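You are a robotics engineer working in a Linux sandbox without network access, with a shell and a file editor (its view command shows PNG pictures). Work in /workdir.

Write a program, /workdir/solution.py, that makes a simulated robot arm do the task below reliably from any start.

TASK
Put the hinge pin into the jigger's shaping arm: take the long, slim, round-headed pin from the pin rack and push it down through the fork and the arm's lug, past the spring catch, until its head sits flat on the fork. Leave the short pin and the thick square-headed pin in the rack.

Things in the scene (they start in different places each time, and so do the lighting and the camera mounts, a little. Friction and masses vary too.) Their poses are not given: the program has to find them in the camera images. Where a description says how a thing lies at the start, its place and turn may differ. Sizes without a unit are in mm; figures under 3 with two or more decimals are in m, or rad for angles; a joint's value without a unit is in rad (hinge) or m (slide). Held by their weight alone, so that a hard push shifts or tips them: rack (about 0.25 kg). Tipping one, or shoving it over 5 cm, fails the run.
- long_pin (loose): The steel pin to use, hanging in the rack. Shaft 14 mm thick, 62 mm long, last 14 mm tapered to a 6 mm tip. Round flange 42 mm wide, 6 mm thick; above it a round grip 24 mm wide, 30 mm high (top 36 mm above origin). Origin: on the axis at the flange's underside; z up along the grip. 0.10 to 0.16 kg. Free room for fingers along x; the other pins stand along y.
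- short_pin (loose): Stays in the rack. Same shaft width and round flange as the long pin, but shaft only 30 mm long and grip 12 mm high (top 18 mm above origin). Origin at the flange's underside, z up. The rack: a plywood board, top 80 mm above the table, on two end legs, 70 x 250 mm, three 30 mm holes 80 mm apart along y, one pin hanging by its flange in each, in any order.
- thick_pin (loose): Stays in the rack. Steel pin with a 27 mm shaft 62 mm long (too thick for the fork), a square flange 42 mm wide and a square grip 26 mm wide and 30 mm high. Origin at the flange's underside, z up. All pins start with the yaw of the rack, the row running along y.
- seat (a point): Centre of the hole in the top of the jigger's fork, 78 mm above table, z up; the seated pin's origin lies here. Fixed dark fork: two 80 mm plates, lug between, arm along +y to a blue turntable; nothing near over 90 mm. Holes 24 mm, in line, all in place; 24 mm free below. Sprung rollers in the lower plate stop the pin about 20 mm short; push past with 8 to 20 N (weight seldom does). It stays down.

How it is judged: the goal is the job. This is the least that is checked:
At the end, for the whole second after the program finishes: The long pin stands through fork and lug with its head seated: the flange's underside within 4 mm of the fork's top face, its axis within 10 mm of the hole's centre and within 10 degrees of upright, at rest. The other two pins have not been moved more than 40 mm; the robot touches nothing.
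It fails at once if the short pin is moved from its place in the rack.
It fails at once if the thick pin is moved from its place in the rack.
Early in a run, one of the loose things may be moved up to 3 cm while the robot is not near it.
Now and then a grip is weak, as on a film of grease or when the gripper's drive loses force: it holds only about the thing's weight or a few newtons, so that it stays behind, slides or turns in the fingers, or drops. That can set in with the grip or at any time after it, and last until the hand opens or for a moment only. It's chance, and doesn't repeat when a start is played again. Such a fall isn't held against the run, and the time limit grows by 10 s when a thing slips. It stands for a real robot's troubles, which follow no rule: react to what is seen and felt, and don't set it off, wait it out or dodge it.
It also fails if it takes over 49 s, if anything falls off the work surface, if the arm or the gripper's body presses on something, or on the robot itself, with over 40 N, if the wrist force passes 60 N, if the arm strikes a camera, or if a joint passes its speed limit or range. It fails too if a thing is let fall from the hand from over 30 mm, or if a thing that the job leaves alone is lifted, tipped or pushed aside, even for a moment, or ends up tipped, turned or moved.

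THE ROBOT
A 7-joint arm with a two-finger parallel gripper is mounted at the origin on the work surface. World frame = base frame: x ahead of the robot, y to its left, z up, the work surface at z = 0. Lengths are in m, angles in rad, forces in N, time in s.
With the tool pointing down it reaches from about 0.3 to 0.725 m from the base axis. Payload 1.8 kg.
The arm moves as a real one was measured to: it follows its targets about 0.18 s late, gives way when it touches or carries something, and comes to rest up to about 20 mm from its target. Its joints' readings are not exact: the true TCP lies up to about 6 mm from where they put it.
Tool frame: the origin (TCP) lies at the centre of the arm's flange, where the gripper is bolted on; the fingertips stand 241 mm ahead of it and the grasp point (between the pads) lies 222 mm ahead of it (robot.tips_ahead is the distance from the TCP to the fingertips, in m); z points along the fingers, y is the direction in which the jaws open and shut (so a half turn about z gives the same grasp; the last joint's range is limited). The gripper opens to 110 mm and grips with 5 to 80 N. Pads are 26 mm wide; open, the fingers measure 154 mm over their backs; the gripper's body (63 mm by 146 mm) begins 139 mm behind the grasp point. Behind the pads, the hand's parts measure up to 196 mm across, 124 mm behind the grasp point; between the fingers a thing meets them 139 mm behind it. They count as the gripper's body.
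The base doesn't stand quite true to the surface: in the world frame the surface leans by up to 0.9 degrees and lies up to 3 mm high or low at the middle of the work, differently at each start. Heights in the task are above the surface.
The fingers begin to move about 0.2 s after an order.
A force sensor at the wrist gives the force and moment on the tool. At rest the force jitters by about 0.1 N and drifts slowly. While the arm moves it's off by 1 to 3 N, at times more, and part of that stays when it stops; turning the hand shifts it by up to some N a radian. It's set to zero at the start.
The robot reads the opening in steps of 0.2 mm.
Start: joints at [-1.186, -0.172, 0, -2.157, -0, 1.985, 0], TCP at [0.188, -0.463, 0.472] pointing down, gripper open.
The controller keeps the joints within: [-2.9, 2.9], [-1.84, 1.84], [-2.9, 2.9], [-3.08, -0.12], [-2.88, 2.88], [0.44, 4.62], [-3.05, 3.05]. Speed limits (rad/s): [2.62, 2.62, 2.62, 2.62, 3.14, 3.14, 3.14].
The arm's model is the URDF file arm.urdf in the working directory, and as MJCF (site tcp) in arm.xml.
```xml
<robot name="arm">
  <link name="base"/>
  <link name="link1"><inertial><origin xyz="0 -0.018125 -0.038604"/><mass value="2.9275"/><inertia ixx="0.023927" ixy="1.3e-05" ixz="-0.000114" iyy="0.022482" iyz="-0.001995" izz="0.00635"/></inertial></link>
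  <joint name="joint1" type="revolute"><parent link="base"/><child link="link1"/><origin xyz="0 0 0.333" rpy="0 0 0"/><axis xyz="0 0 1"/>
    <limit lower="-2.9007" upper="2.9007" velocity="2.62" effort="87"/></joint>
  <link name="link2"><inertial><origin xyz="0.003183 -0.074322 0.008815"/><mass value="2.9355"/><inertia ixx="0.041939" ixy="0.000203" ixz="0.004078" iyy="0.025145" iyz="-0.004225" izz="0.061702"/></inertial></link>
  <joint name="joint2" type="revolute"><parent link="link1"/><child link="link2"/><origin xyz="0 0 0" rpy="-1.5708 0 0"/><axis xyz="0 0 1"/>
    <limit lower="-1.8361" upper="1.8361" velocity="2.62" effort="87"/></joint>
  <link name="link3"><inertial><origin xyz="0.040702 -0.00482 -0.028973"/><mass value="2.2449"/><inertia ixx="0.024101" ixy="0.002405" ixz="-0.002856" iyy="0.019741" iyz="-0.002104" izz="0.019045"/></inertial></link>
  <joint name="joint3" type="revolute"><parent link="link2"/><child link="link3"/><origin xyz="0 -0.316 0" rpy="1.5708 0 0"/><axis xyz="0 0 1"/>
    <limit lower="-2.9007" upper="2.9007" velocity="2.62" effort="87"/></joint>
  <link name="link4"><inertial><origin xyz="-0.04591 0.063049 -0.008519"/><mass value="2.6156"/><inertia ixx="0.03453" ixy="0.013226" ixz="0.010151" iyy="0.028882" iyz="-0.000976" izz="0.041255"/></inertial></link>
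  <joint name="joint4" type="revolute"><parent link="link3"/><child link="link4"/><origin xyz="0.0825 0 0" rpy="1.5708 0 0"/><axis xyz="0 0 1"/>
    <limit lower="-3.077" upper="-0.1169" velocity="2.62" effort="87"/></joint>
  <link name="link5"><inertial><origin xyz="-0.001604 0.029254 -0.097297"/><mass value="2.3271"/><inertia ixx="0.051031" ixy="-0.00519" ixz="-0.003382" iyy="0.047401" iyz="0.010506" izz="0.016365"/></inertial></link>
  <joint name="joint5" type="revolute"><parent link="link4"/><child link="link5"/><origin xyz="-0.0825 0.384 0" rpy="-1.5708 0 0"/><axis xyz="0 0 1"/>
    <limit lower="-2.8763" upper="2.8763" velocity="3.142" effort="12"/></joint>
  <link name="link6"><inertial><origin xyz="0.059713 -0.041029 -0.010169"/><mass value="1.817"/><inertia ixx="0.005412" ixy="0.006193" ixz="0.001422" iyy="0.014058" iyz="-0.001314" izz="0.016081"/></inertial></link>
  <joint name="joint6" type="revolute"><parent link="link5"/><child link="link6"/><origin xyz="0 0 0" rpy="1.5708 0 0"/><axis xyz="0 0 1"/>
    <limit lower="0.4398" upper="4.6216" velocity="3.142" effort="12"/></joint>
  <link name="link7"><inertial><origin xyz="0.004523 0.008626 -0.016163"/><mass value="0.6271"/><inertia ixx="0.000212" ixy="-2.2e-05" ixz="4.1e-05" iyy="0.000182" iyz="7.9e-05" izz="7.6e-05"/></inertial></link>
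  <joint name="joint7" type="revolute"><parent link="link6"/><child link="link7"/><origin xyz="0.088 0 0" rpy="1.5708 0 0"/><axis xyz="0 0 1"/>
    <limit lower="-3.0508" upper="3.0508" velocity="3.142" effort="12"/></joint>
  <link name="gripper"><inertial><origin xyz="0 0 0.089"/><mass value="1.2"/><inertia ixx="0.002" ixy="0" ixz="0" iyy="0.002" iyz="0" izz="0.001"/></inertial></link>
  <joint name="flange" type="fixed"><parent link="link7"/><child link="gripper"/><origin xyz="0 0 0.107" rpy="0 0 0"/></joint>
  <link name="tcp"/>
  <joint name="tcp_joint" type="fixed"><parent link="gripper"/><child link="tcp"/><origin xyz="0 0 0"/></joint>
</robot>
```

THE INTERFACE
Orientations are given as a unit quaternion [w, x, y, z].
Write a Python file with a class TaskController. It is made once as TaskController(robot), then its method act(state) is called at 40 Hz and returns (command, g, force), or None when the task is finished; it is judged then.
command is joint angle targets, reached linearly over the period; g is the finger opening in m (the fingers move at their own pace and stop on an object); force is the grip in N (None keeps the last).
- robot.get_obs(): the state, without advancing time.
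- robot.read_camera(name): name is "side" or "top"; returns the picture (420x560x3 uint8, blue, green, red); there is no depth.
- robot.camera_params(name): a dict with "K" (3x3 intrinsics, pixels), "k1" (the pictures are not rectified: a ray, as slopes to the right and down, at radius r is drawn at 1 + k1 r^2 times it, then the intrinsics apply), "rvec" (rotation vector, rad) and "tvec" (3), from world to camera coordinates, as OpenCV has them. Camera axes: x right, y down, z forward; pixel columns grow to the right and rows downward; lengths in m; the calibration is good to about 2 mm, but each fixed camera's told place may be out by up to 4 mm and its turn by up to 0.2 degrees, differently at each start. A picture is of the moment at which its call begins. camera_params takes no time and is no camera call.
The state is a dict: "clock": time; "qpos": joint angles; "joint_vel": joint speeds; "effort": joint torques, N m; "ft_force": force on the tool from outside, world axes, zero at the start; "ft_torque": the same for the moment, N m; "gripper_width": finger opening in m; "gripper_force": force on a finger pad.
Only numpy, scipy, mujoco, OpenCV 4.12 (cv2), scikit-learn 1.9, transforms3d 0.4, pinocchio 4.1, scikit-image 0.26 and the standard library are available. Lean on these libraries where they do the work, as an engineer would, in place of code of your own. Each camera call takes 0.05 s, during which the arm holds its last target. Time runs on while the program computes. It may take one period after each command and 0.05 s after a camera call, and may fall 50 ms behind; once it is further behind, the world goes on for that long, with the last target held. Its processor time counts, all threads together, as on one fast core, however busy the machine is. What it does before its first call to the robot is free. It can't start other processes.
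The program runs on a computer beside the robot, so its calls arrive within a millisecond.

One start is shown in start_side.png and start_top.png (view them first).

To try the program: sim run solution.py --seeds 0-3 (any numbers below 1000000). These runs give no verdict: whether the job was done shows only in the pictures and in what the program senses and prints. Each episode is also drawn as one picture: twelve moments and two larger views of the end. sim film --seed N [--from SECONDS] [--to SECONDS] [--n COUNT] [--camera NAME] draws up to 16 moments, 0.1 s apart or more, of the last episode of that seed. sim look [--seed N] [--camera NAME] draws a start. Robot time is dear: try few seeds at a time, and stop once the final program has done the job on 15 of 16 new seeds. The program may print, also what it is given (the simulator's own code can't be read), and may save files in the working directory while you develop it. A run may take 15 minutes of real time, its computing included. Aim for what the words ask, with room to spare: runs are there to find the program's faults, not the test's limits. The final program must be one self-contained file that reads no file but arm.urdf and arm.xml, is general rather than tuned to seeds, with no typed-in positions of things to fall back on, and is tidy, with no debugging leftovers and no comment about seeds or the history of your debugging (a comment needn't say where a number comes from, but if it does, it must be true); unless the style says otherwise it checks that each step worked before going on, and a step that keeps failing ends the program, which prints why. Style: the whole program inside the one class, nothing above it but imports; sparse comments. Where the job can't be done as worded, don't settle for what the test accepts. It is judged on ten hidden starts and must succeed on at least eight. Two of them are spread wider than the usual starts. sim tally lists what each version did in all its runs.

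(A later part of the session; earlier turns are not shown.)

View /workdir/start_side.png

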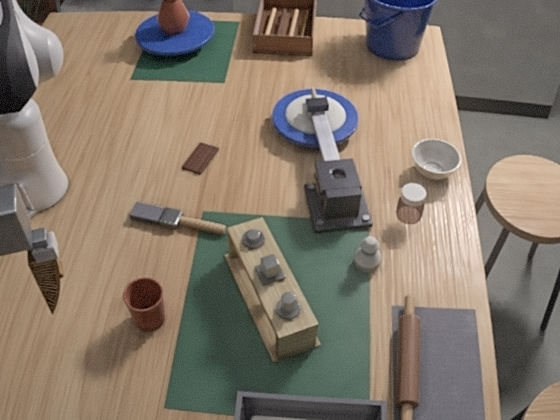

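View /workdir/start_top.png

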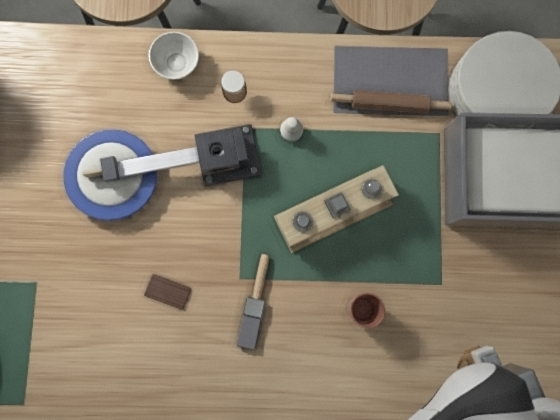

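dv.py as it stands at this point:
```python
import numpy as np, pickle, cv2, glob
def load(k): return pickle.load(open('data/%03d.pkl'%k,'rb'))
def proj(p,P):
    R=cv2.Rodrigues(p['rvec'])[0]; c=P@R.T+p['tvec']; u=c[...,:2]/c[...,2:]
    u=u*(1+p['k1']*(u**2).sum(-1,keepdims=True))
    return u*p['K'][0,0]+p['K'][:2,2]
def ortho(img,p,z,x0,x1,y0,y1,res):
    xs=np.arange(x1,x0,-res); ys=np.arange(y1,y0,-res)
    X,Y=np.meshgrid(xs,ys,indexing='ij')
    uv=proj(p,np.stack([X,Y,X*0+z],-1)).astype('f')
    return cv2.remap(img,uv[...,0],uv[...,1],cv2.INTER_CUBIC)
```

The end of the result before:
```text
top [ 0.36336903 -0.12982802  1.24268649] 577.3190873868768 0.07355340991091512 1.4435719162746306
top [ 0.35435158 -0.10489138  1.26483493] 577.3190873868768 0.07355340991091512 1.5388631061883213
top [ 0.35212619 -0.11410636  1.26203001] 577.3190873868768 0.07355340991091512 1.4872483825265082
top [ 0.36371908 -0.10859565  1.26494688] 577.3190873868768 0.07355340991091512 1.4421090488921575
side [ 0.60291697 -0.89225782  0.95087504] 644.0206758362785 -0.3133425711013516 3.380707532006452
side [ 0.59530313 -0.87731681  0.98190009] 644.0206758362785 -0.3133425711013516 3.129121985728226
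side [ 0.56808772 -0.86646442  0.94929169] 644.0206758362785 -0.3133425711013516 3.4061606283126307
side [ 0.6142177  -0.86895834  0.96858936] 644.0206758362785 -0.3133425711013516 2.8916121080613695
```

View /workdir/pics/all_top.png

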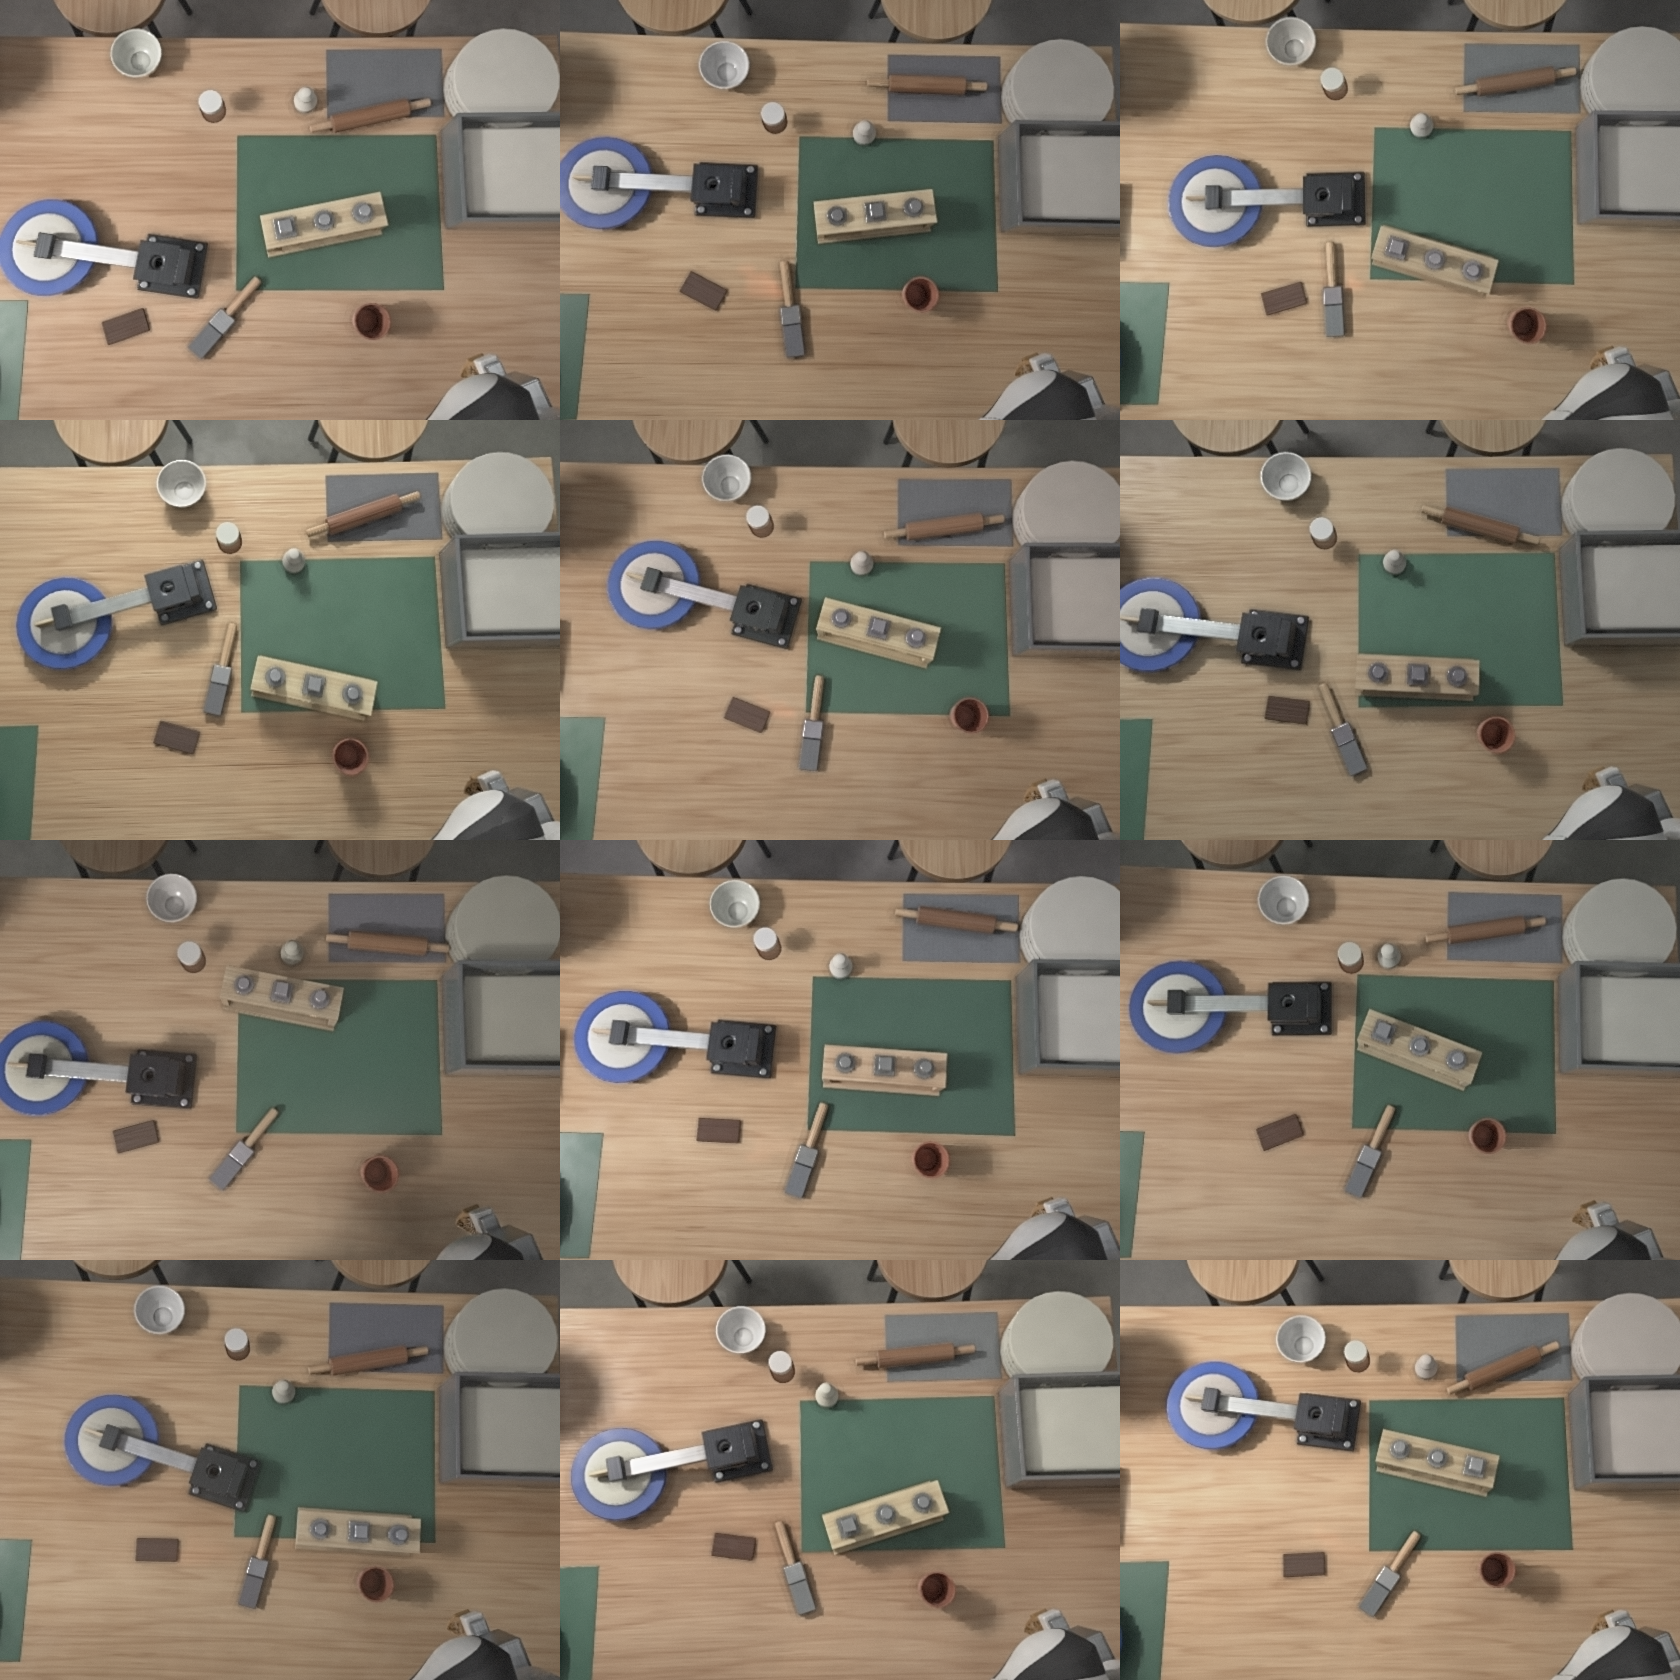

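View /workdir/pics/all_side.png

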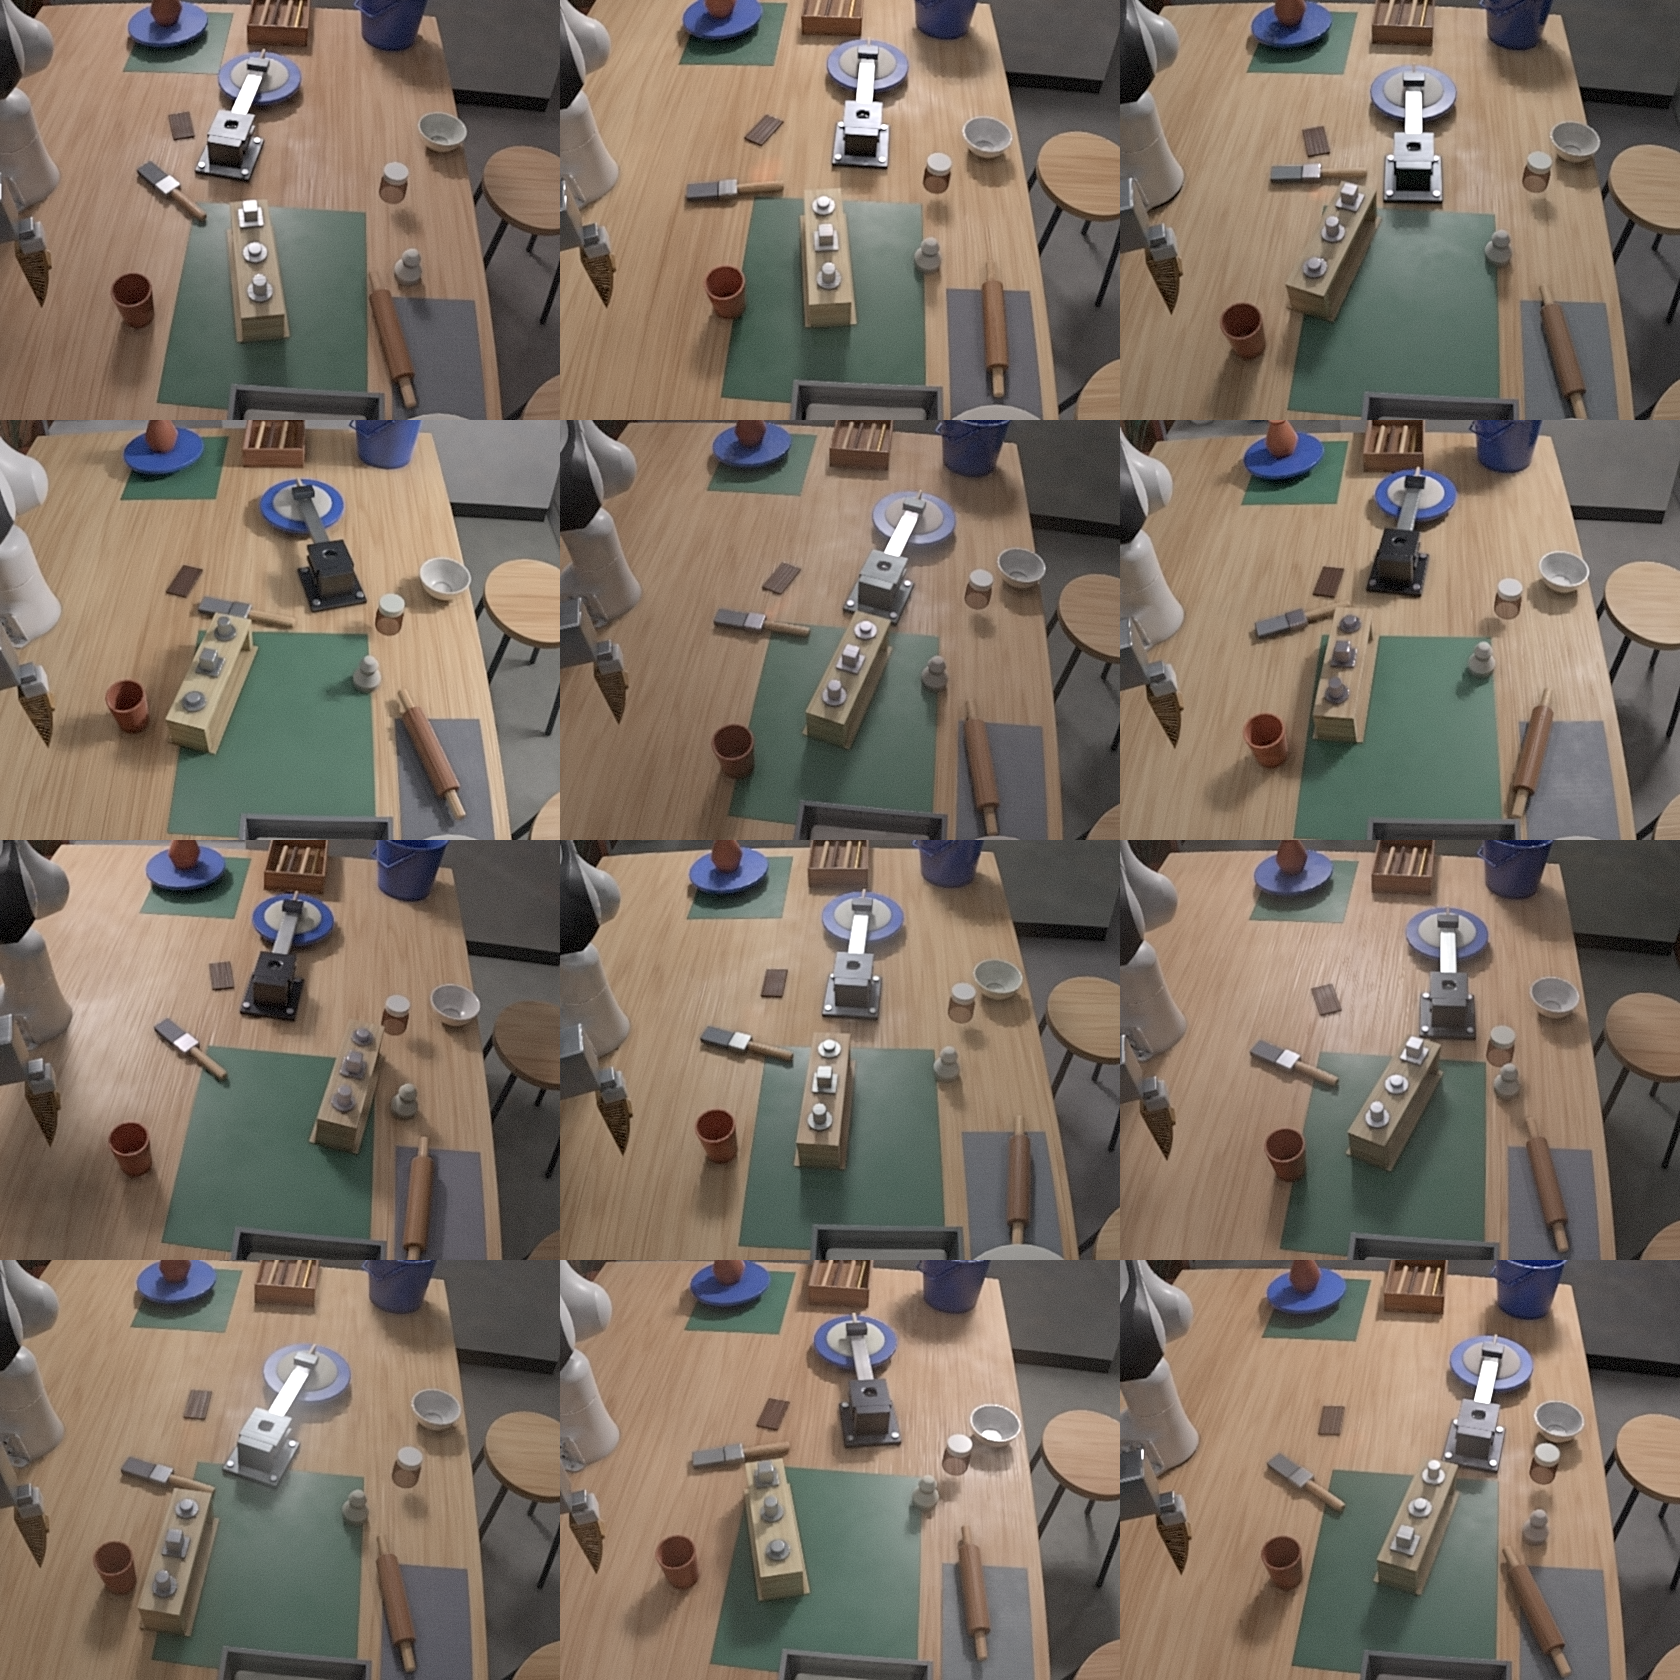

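```bash
cd /workdir; cat > z.py <<'E'
from dv import *
rows=[];rows2=[]
for k in range(12):
    d=load(k); t=np.mean(d['top']['img'],0).astype('u1'); s=np.mean(d['side']['img'],0).astype('u1')
    o=ortho(t,d['top']['par'],.078,.25,.8,-.45,.45,.002)
    m=(o.max(2)<75)&(o.max(2).astype(int)-o.min(2)<18)
    b=cv2.boxFilter(m.astype('f'),-1,(45,45)); i,j=np.unravel_index(b.argmax(),b.shape)
    x,y=.8-i*.002,.45-j*.002
    print(k,x,y)
    a=ortho(t,d['top']['par'],.078,x-.09,x+.0899,y-.09,y+.0899,.0006)
    a=(255*(a/255.)**.6).astype('u1')
    c=ortho(s,d['side']['par'],.078,x-.09,x+.0899,y-.09,y+.0899,.0006)
    c=(255*(c/255.)**.7).astype('u1')
    rows.append(np.hstack([a,c]))
cv2.imwrite('pics/fork.png',np.vstack([np.hstack(rows[i:i+3]) for i in range(0,12,3)]))
E
python3 z.py
```

View /workdir/pics/fork.png

```text
0 0.254 0.45
1 0.5940000000000001 0.126
2 0.55 0.04799999999999999
3 0.8 -0.338
4 0.5740000000000001 0.04199999999999998
5 0.52 0.136
6 0.49200000000000005 0.11399999999999999
7 0.544 0.08200000000000002
8 0.632 0.08600000000000002
9 0.512 -0.006000000000000005
10 0.43600000000000005 -0.35200000000000004
11 0.522 -0.342
```

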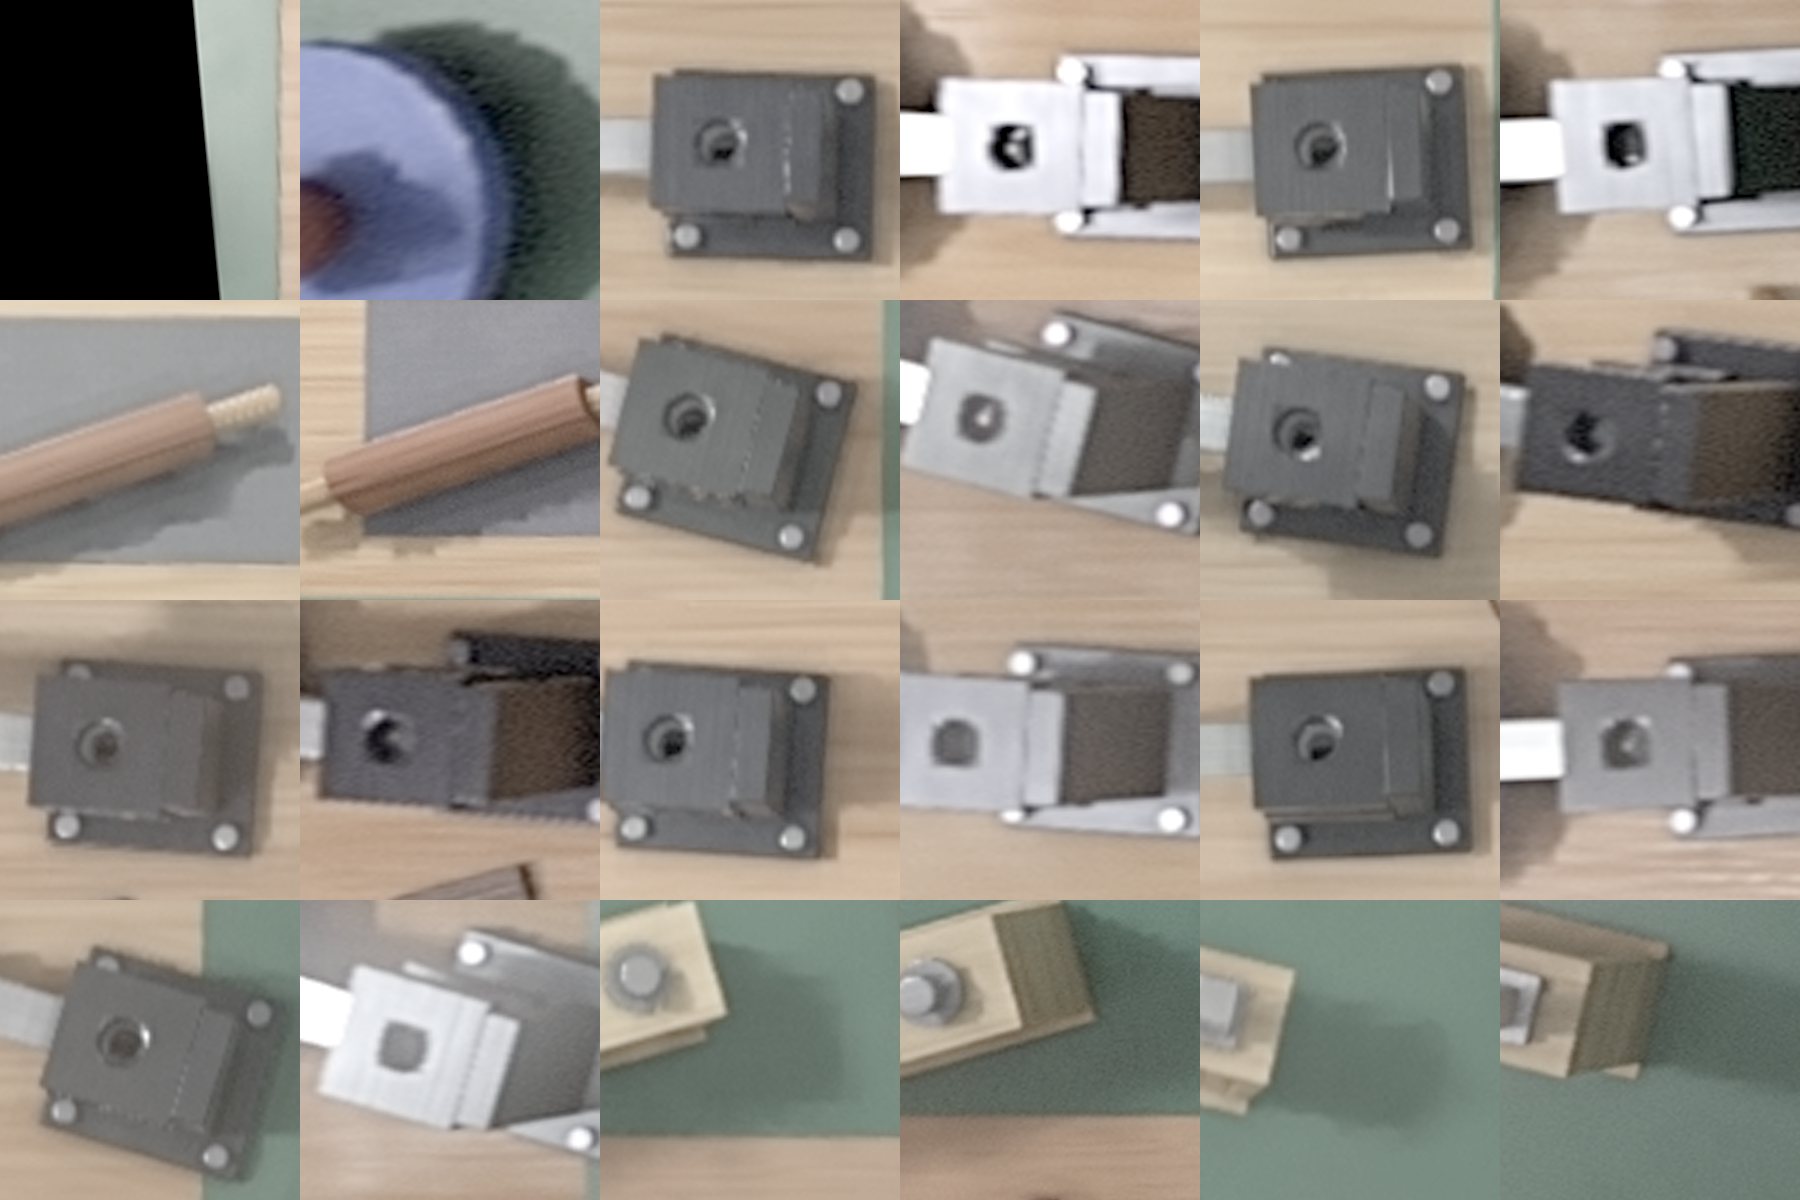

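```bash
cd /workdir; cat > z2.py <<'E'
from dv import *
T={0:(324,220),3:(314,265),5:(297,254),6:(282,150),9:(359,271),10:(325,254)}
S={0:(255,252),3:(210,240),5:(224,232),6:(353,222),9:(175,282),10:(211,246)}
rows=[]
for k in T:
    d=load(k); t=np.mean(d['top']['img'],0).astype('u1'); s=np.mean(d['side']['img'],0).astype('u1')
    out=[]
    for im,(u,v),(w,h) in ((t,T[k],(70,70)),(s,S[k],(42,70))):
        c=cv2.resize(im[v-h:v+h,u-w:u+w],None,fx=4,fy=4,interpolation=cv2.INTER_CUBIC); out.append(c)
    rows.append(np.hstack(out))
im=np.vstack([np.hstack(rows[i:i+2]) for i in range(0,6,2)])
cv2.imwrite('pics/rack.png',im)
f=im.astype('f'); w=(f[...,2]-f[...,0])/(f.sum(2)+20)
cv2.imwrite('pics/rack2.png',np.clip(100+w*800,0,255).astype('u1'))
E
python3 z2.py
```

View /workdir/pics/rack.png

View /workdir/pics/rack2.png

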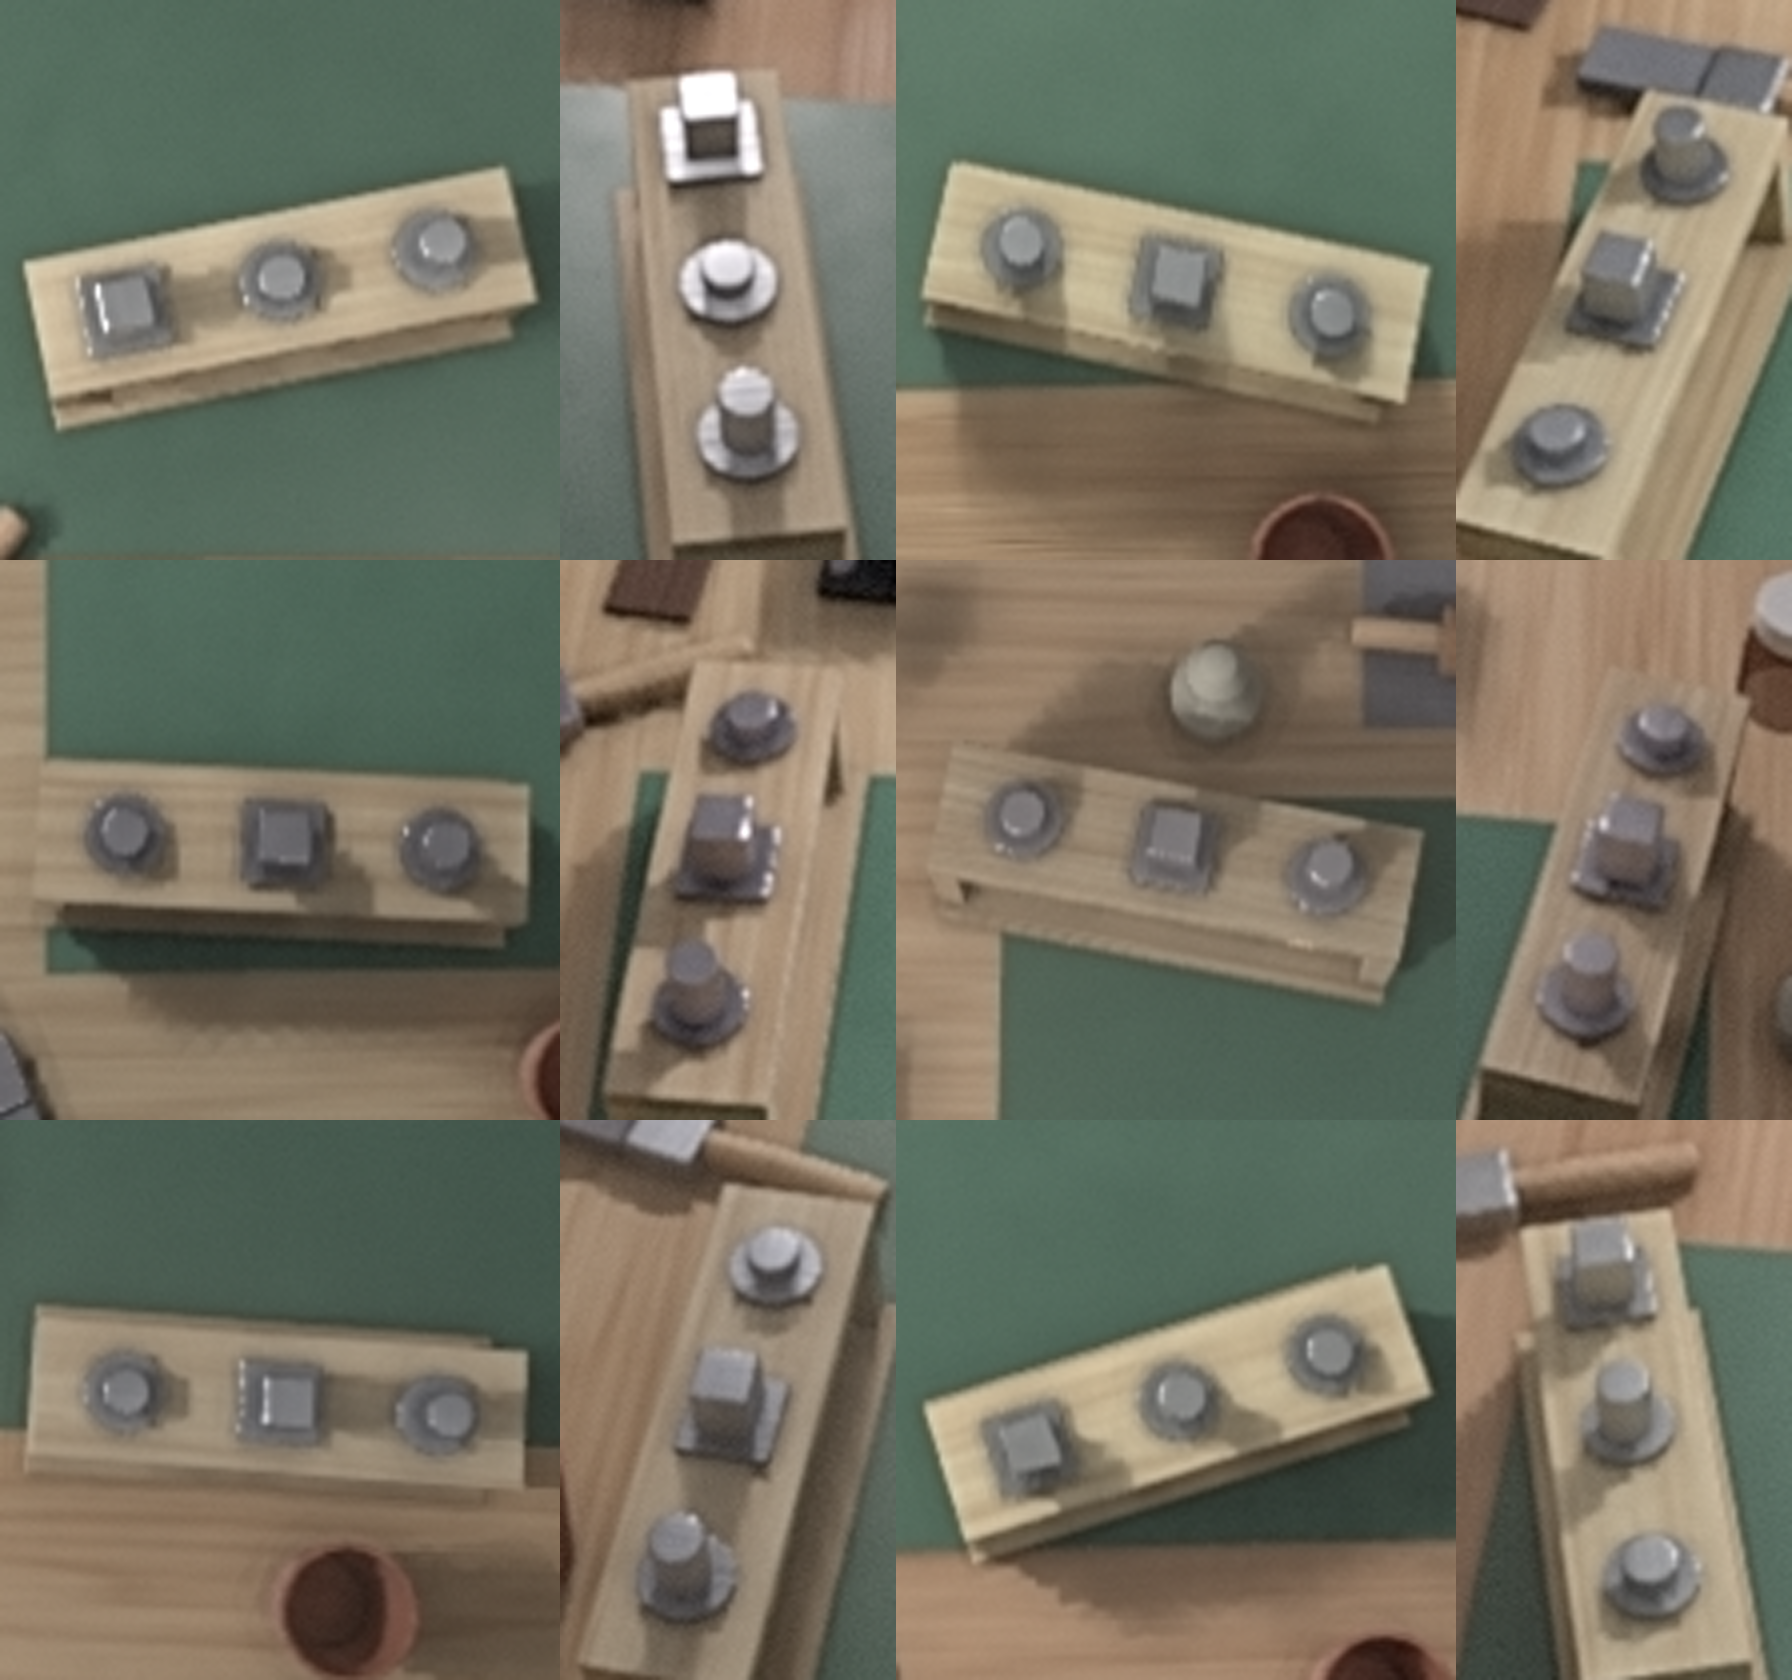

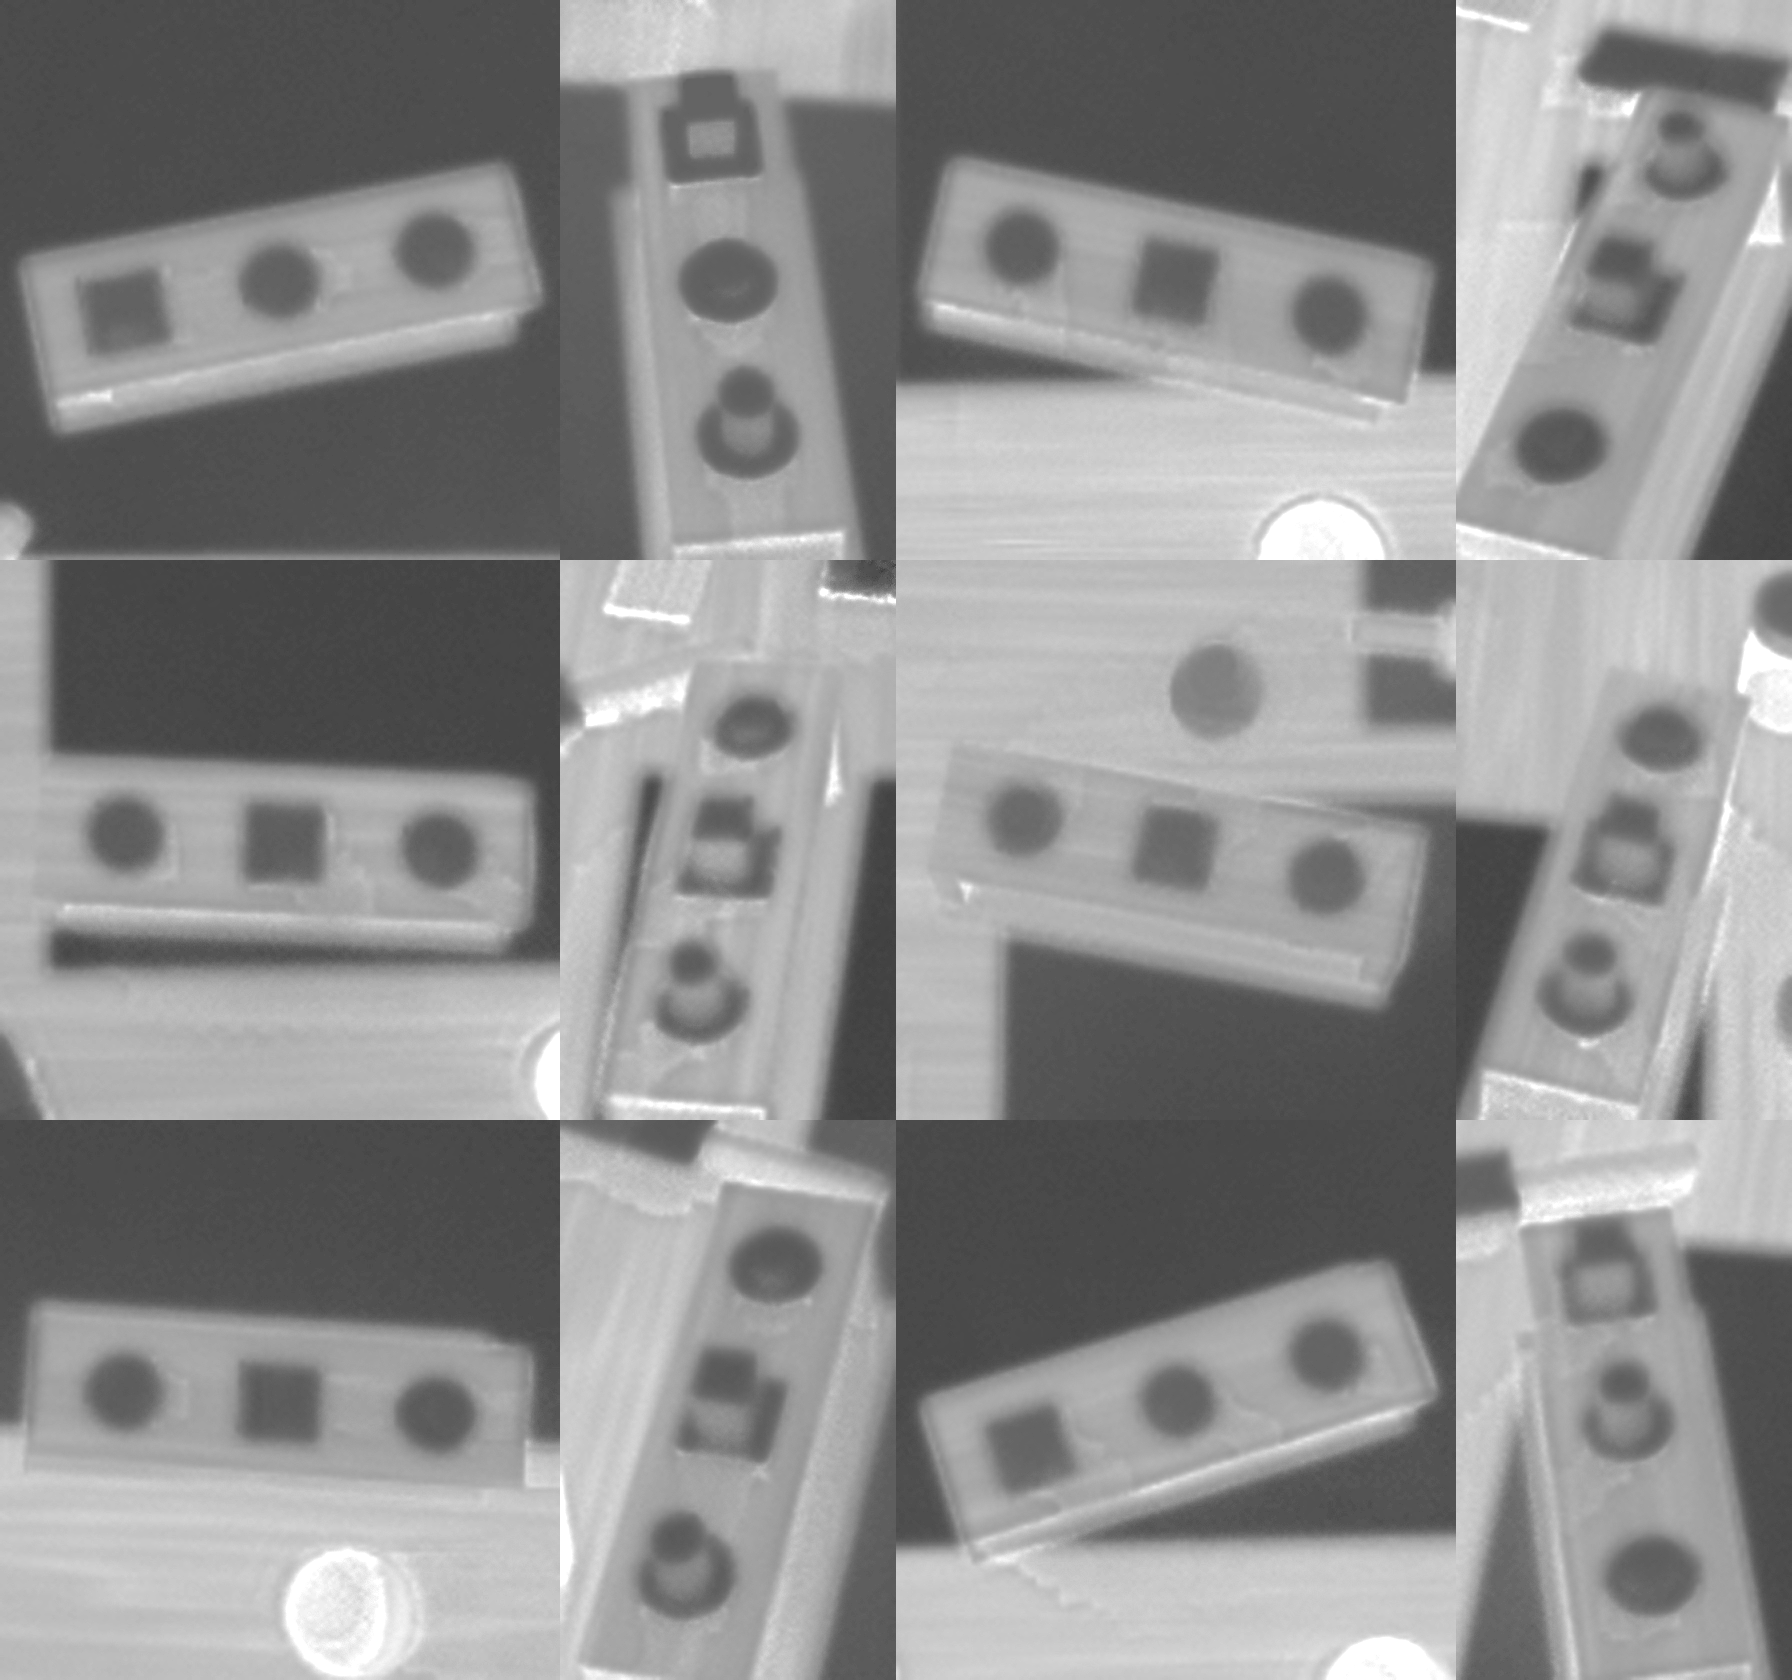

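```bash
cd /workdir; cat > vis.py <<'E'
import itertools
import cv2, numpy as np
from scipy import linalg, ndimage
from scipy.spatial.transform import Rotation
class V:
    @staticmethod
    def turn(yaw): return Rotation.from_euler('z',yaw).as_matrix()
    @staticmethod
    def rod(r,z0,z1,x=0,y=0,r0=None):
        a=np.linspace(0,2*np.pi,20,endpoint=False)
        return np.array([np.c_[x+q*np.cos(a),y+q*np.sin(a),np.full(20,z)] for q,z in ((r0 or r,z0),(r,z1))])/1000
    @staticmethod
    def box(w,y0,y1,z0,z1):
        return np.array([[(-w/2,y0,z),(w/2,y0,z),(w/2,y1,z),(-w/2,y1,z)] for z in (z0,z1)])/1000
    def setup(s,d):
        s.cams={};s.pic={};s.feat={}
        for n in ('top','side'):
            p=d[n]['par'];R=cv2.Rodrigues(np.asarray(p['rvec'],float))[0]
            s.cams[n]=dict(K=p['K'],k1=p['k1'],R=R,t=p['tvec'],eye=-R.T@p['tvec'])
            s.pic[n]=np.mean(d[n]['img'][:2],0,dtype='f')
            b,g,r=cv2.split(s.pic[n]); t=b+g+r+20
            s.feat[n]=np.dstack([np.log(t)*.15,(r-b)/t,(2*g-r-b)/t*.5])
    def project(s,n,P):
        c=s.cams[n];q=P@c['R'].T+c['t'];u=q[...,:2]/q[...,2:]
        u=u*(1+c['k1']*(u**2).sum(-1,keepdims=True))
        return u@c['K'][:2,:2].T+c['K'][:2,2]
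    def paint(s,n,shape,R,p,rim=3):
        px=[s.project(n,b@R.T+p) for b in shape]
        a=np.vstack([q.reshape(-1,2) for q in px]);lo=np.floor(a.min(0)).astype(int)-rim-2;size=np.ceil(a.max(0)).astype(int)+rim+3-lo
        lab=np.zeros(size[::-1]*4,'u1')
        up=(s.cams[n]['eye']-p)@R[:,2]>0
        for i,q in list(enumerate(px))[::1 if up else -1]:
            q=np.round(((q-lo)*4+1.5)*16).astype('i4')
            cv2.fillConvexPoly(lab,cv2.convexHull(q.reshape(-1,2)),2*i+1,shift=4)
            cv2.fillConvexPoly(lab,q[int(up)],2*i+2,shift=4)
        m=np.dstack([cv2.resize((lab==i).astype('f'),tuple(size),interpolation=cv2.INTER_AREA) for i in range(2*len(px)+1)])
        sup=cv2.dilate((m[...,0]<.5).astype('u1'),cv2.getStructuringElement(cv2.MORPH_ELLIPSE,(2*rim+1,)*2))
        return cv2.GaussianBlur(m,(5,5),.6),sup,lo
    def match(s,n,shape,R,p,reach):
        m,sup,lo=s.paint(n,shape,R,p)
        v,u=np.nonzero(sup)
        Q=linalg.orth(m[v,u],1e-3)
        k=np.arange(-reach,reach+1)
        f=s.feat[n]
        rows=np.clip(v[:,None,None]+lo[1]+k[:,None],0,f.shape[0]-1);cols=np.clip(u[:,None,None]+lo[0]+k,0,f.shape[1]-1)
        x=f.reshape(-1,3).take(rows*f.shape[1]+cols,0).reshape(len(v),-1); x=x-x.mean(0)
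        sc=((Q.T@x)**2).sum(0).reshape(-1,3).sum(1)/((x*x).sum(0).reshape(-1,3).sum(1)+1e-4*len(v))
        sc=sc.reshape(len(k),len(k))
        if reach==0: return sc[0,0],None
        i,j=np.unravel_index(sc[1:-1,1:-1].argmax(),(len(k)-2,)*2)
        d=[np.clip(.5*(a-c)/min(a-2*b+c,-1e-9),-1,1) for a,b,c in (sc[i+1,j:j+3],sc[i:i+3,j+1])]
        return sc[i+1,j+1],s.project(n,p)+[k[j+1]+d[0],k[i+1]+d[1]]
    def solve(s,pix,p,free=3):
        from scipy.optimize import least_squares
        f=lambda x:np.concatenate([s.project(n,np.r_[x,p[free:]])-u for n,u in pix.items()])
        r=least_squares(f,p[:free]); return np.r_[r.x,p[free:]],np.abs(r.fun).max()
    def plan(s,img,z):
        X,Y=np.meshgrid(np.arange(.2,.86,.003),np.arange(-.6,.6,.003),indexing='ij')
        P=np.dstack([X,Y,X*0+z]);uv=s.project('top',P).astype('f')
        return cv2.remap(img,uv[...,0],uv[...,1],cv2.INTER_LINEAR,borderMode=cv2.BORDER_CONSTANT,borderValue=(100,130,170)),P
    @staticmethod
    def shifted(m,d): return cv2.warpAffine(m,np.float32([[1,0,-d[1]/.003],[0,1,-d[0]/.003]]),m.shape[::-1])
    def rough_rack(s):
        im,P=s.plan(s.pic['top'],.086);b,g,r=cv2.split(im);w=cv2.GaussianBlur((r-b)/(r+g+b+20),(0,0),1)
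        disc=cv2.dilate(w,cv2.getStructuringElement(cv2.MORPH_ELLIPSE,(7,7)))
        ring=np.sort([s.shifted(w,.029*s.turn(a)[:2,0]) for a in np.arange(12)*np.pi/6],0)[3]
        blob=cv2.dilate(ring-disc,np.ones((3,3)))
        blob=cv2.GaussianBlur(blob,(0,0),1)
        best=[]
        for yaw in np.radians(np.arange(-90,90,3)):
            d=.08*s.turn(yaw)[:2,1]
            m=np.minimum(blob,np.minimum(s.shifted(blob,d),s.shifted(blob,-d)));best.append((m.max(),yaw,m.argmax()))
        sc,yaw,i=max(best);return sc,yaw,P.reshape(-1,3)[i]-[0,0,.006]
    def rough_fork(s):
        im,P=s.plan(s.pic['top'],.05);b,g,r=cv2.split(im);t=b+g+r+20
        dark=np.clip(1.6-t/np.median(t)*1.6,0,1)*np.clip(1.5-np.ptp(im,axis=2)/t/.05,0,1)
        dark=cv2.blur(dark.astype('f'),(33,33))
        blue=cv2.blur(((b-r)/t>.1).astype('f'),(61,61))
        best=[]
        for yaw in np.radians(np.arange(-180,180,3)):
            m=dark*(.05+s.shifted(blue,.245*s.turn(yaw)[:2,1]));best.append((m.max(),yaw,m.argmax()))
        sc,yaw,i=max(best);p=P.reshape(-1,3)[i]+.01*s.turn(yaw)[:,1];p[2]=.078
        return sc,yaw,p
E
cat > t1.py <<'E'
from vis import *
from dv import load
import time
v=V()
K=dict(long=[v.rod(21,0,6),v.rod(12,6,36)],short=[v.rod(21,0,6),v.rod(12,6,18)],thick=[v.box(42,-21,21,0,6),v.box(26,-13,13,6,36)])
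np.set_printoptions(precision=3,suppress=True,linewidth=200)
for k in range(12):
    v.setup(load(k));t=time.time()
    sc,yaw,c=v.rough_rack();t1=time.time();f=v.rough_fork();t2=time.time()
    R=v.turn(yaw);S=np.zeros((3,3,2));PP={}
    for i in range(3):
        for j,kk in enumerate(K):
            r={n:v.match(n,K[kk],R,c+(i-1)*.08*R[:,1],6) for n in ('top','side')}
            S[i,j]=[r[n][0] for n in r];PP[i,j]=v.solve({n:r[n][1] for n in r},c)
    o=sorted(((sum(S[i,j].sum() for i,j in enumerate(pm)),pm) for pm in itertools.permutations(range(3))),reverse=True)
    i=o[0][1].index(0)
    print(k,'%.3f %.0f'%(sc,np.degrees(yaw)),c,o[0][1],'margin %.2f'%(o[0][0]-o[1][0]),S[i,0],PP[i,0],[round(PP[i,j][0][2],4) for i,j in enumerate(o[0][1])],'| fork %.3f %.0f'%(f[0],np.degrees(f[1])),f[2],'%.2f %.2f %.2f'%(t1-t,t2-t1,time.time()-t2))
E
OMP_NUM_THREADS=1 python3 t1.py | sed 's/np.float64//g'
```

```text
0 0.055 9 [ 0.521 -0.213  0.08 ] (0, 1, 2) margin 0.51 [0.688 0.754] (array([ 0.534, -0.291,  0.08 ]), (1.1391800328742079)) [(0.0802), (0.0816), (0.0827)] | fork 0.277 -9 [0.439 0.112 0.078] 0.07 0.06 0.38
1 0.059 9 [ 0.545 -0.198  0.08 ] (0, 2, 1) margin 0.45 [0.69  0.763] (array([ 0.552, -0.275,  0.079]), (0.11917039323395784)) [(0.0793), (0.0817), (0.0817)] | fork 0.317 -3 [0.591 0.136 0.078] 0.07 0.06 0.04
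2 0.067 -15 [ 0.422 -0.168  0.08 ] (1, 0, 2) margin 0.48 [0.666 0.764] (array([ 0.423, -0.168,  0.075]), (0.38002547698192757)) [(0.0743), (0.0745), (0.0754)] | fork 0.324 3 [0.55  0.061 0.078] 0.06 0.06 0.04
3 0.067 -12 [ 0.428 -0.177  0.08 ] (1, 2, 0) margin 0.17 [0.753 0.669] (array([ 0.448, -0.099,  0.066]), (0.3075808996843534)) [(0.0675), (0.0672), (0.0662)] | fork 0.267 12 [0.624 0.112 0.078] 0.06 0.06 0.04
4 0.068 -12 [ 0.551 -0.183  0.08 ] (0, 2, 1) margin 0.49 [0.67  0.741] (array([ 0.532, -0.26 ,  0.082]), (0.5283011779160063)) [(0.0825), (0.0826), (0.0833)] | fork 0.309 -15 [0.587 0.07  0.078] 0.06 0.06 0.04
5 0.076 -3 [ 0.443 -0.156  0.08 ] (0, 2, 1) margin 0.15 [0.708 0.634] (array([ 0.437, -0.235,  0.075]), (0.11697785849270304)) [(0.0751), (0.0775), (0.0793)] | fork 0.279 -9 [0.523 0.145 0.078] 0.06 0.06 0.04
6 0.062 -9 [ 0.671 -0.126  0.08 ] (0, 2, 1) margin 0.27 [0.626 0.664] (array([ 0.657, -0.205,  0.082]), (1.3002755942058002)) [(0.0819), (0.081), (0.0809)] | fork 0.287 -6 [0.489 0.142 0.078] 0.07 0.06 0.04
7 0.069 0 [ 0.509 -0.189  0.08 ] (0, 2, 1) margin 0.51 [0.693 0.799] (array([ 0.504, -0.27 ,  0.082]), (0.03808759109847415)) [(0.0818), (0.0826), (0.0848)] | fork 0.315 -3 [0.549 0.124 0.078] 0.06 0.07 0.04
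8 0.070 -21 [ 0.551 -0.168  0.08 ] (0, 1, 2) margin 0.52 [0.694 0.811] (array([ 0.524, -0.245,  0.076]), (0.5174521223918589)) [(0.0758), (0.0762), (0.0756)] | fork 0.373 0 [0.626 0.1   0.078] 0.06 0.06 0.04
9 0.068 0 [ 0.401 -0.291  0.08 ] (0, 2, 1) margin 0.41 [0.709 0.693] (array([ 0.395, -0.37 ,  0.087]), (0.020202811850708713)) [(0.087), (0.0893), (0.0911)] | fork 0.298 -15 [0.518 0.004 0.078] 0.06 0.06 0.04
10 0.072 15 [ 0.455 -0.207  0.08 ] (1, 0, 2) margin 0.29 [0.696 0.66 ] (array([ 0.452, -0.208,  0.083]), (1.839455848772701)) [(0.0826), (0.0833), (0.0792)] | fork 0.199 9 [0.597 0.112 0.078] 0.06 0.06 0.04
11 0.069 -15 [ 0.566 -0.18   0.08 ] (2, 1, 0) margin 0.62 [0.659 0.775] (array([ 0.586, -0.1  ,  0.078]), (1.5424427932706237)) [(0.0768), (0.078), (0.0783)] | fork 0.294 -9 [0.655 0.067 0.078] 0.06 0.06 0.04
```

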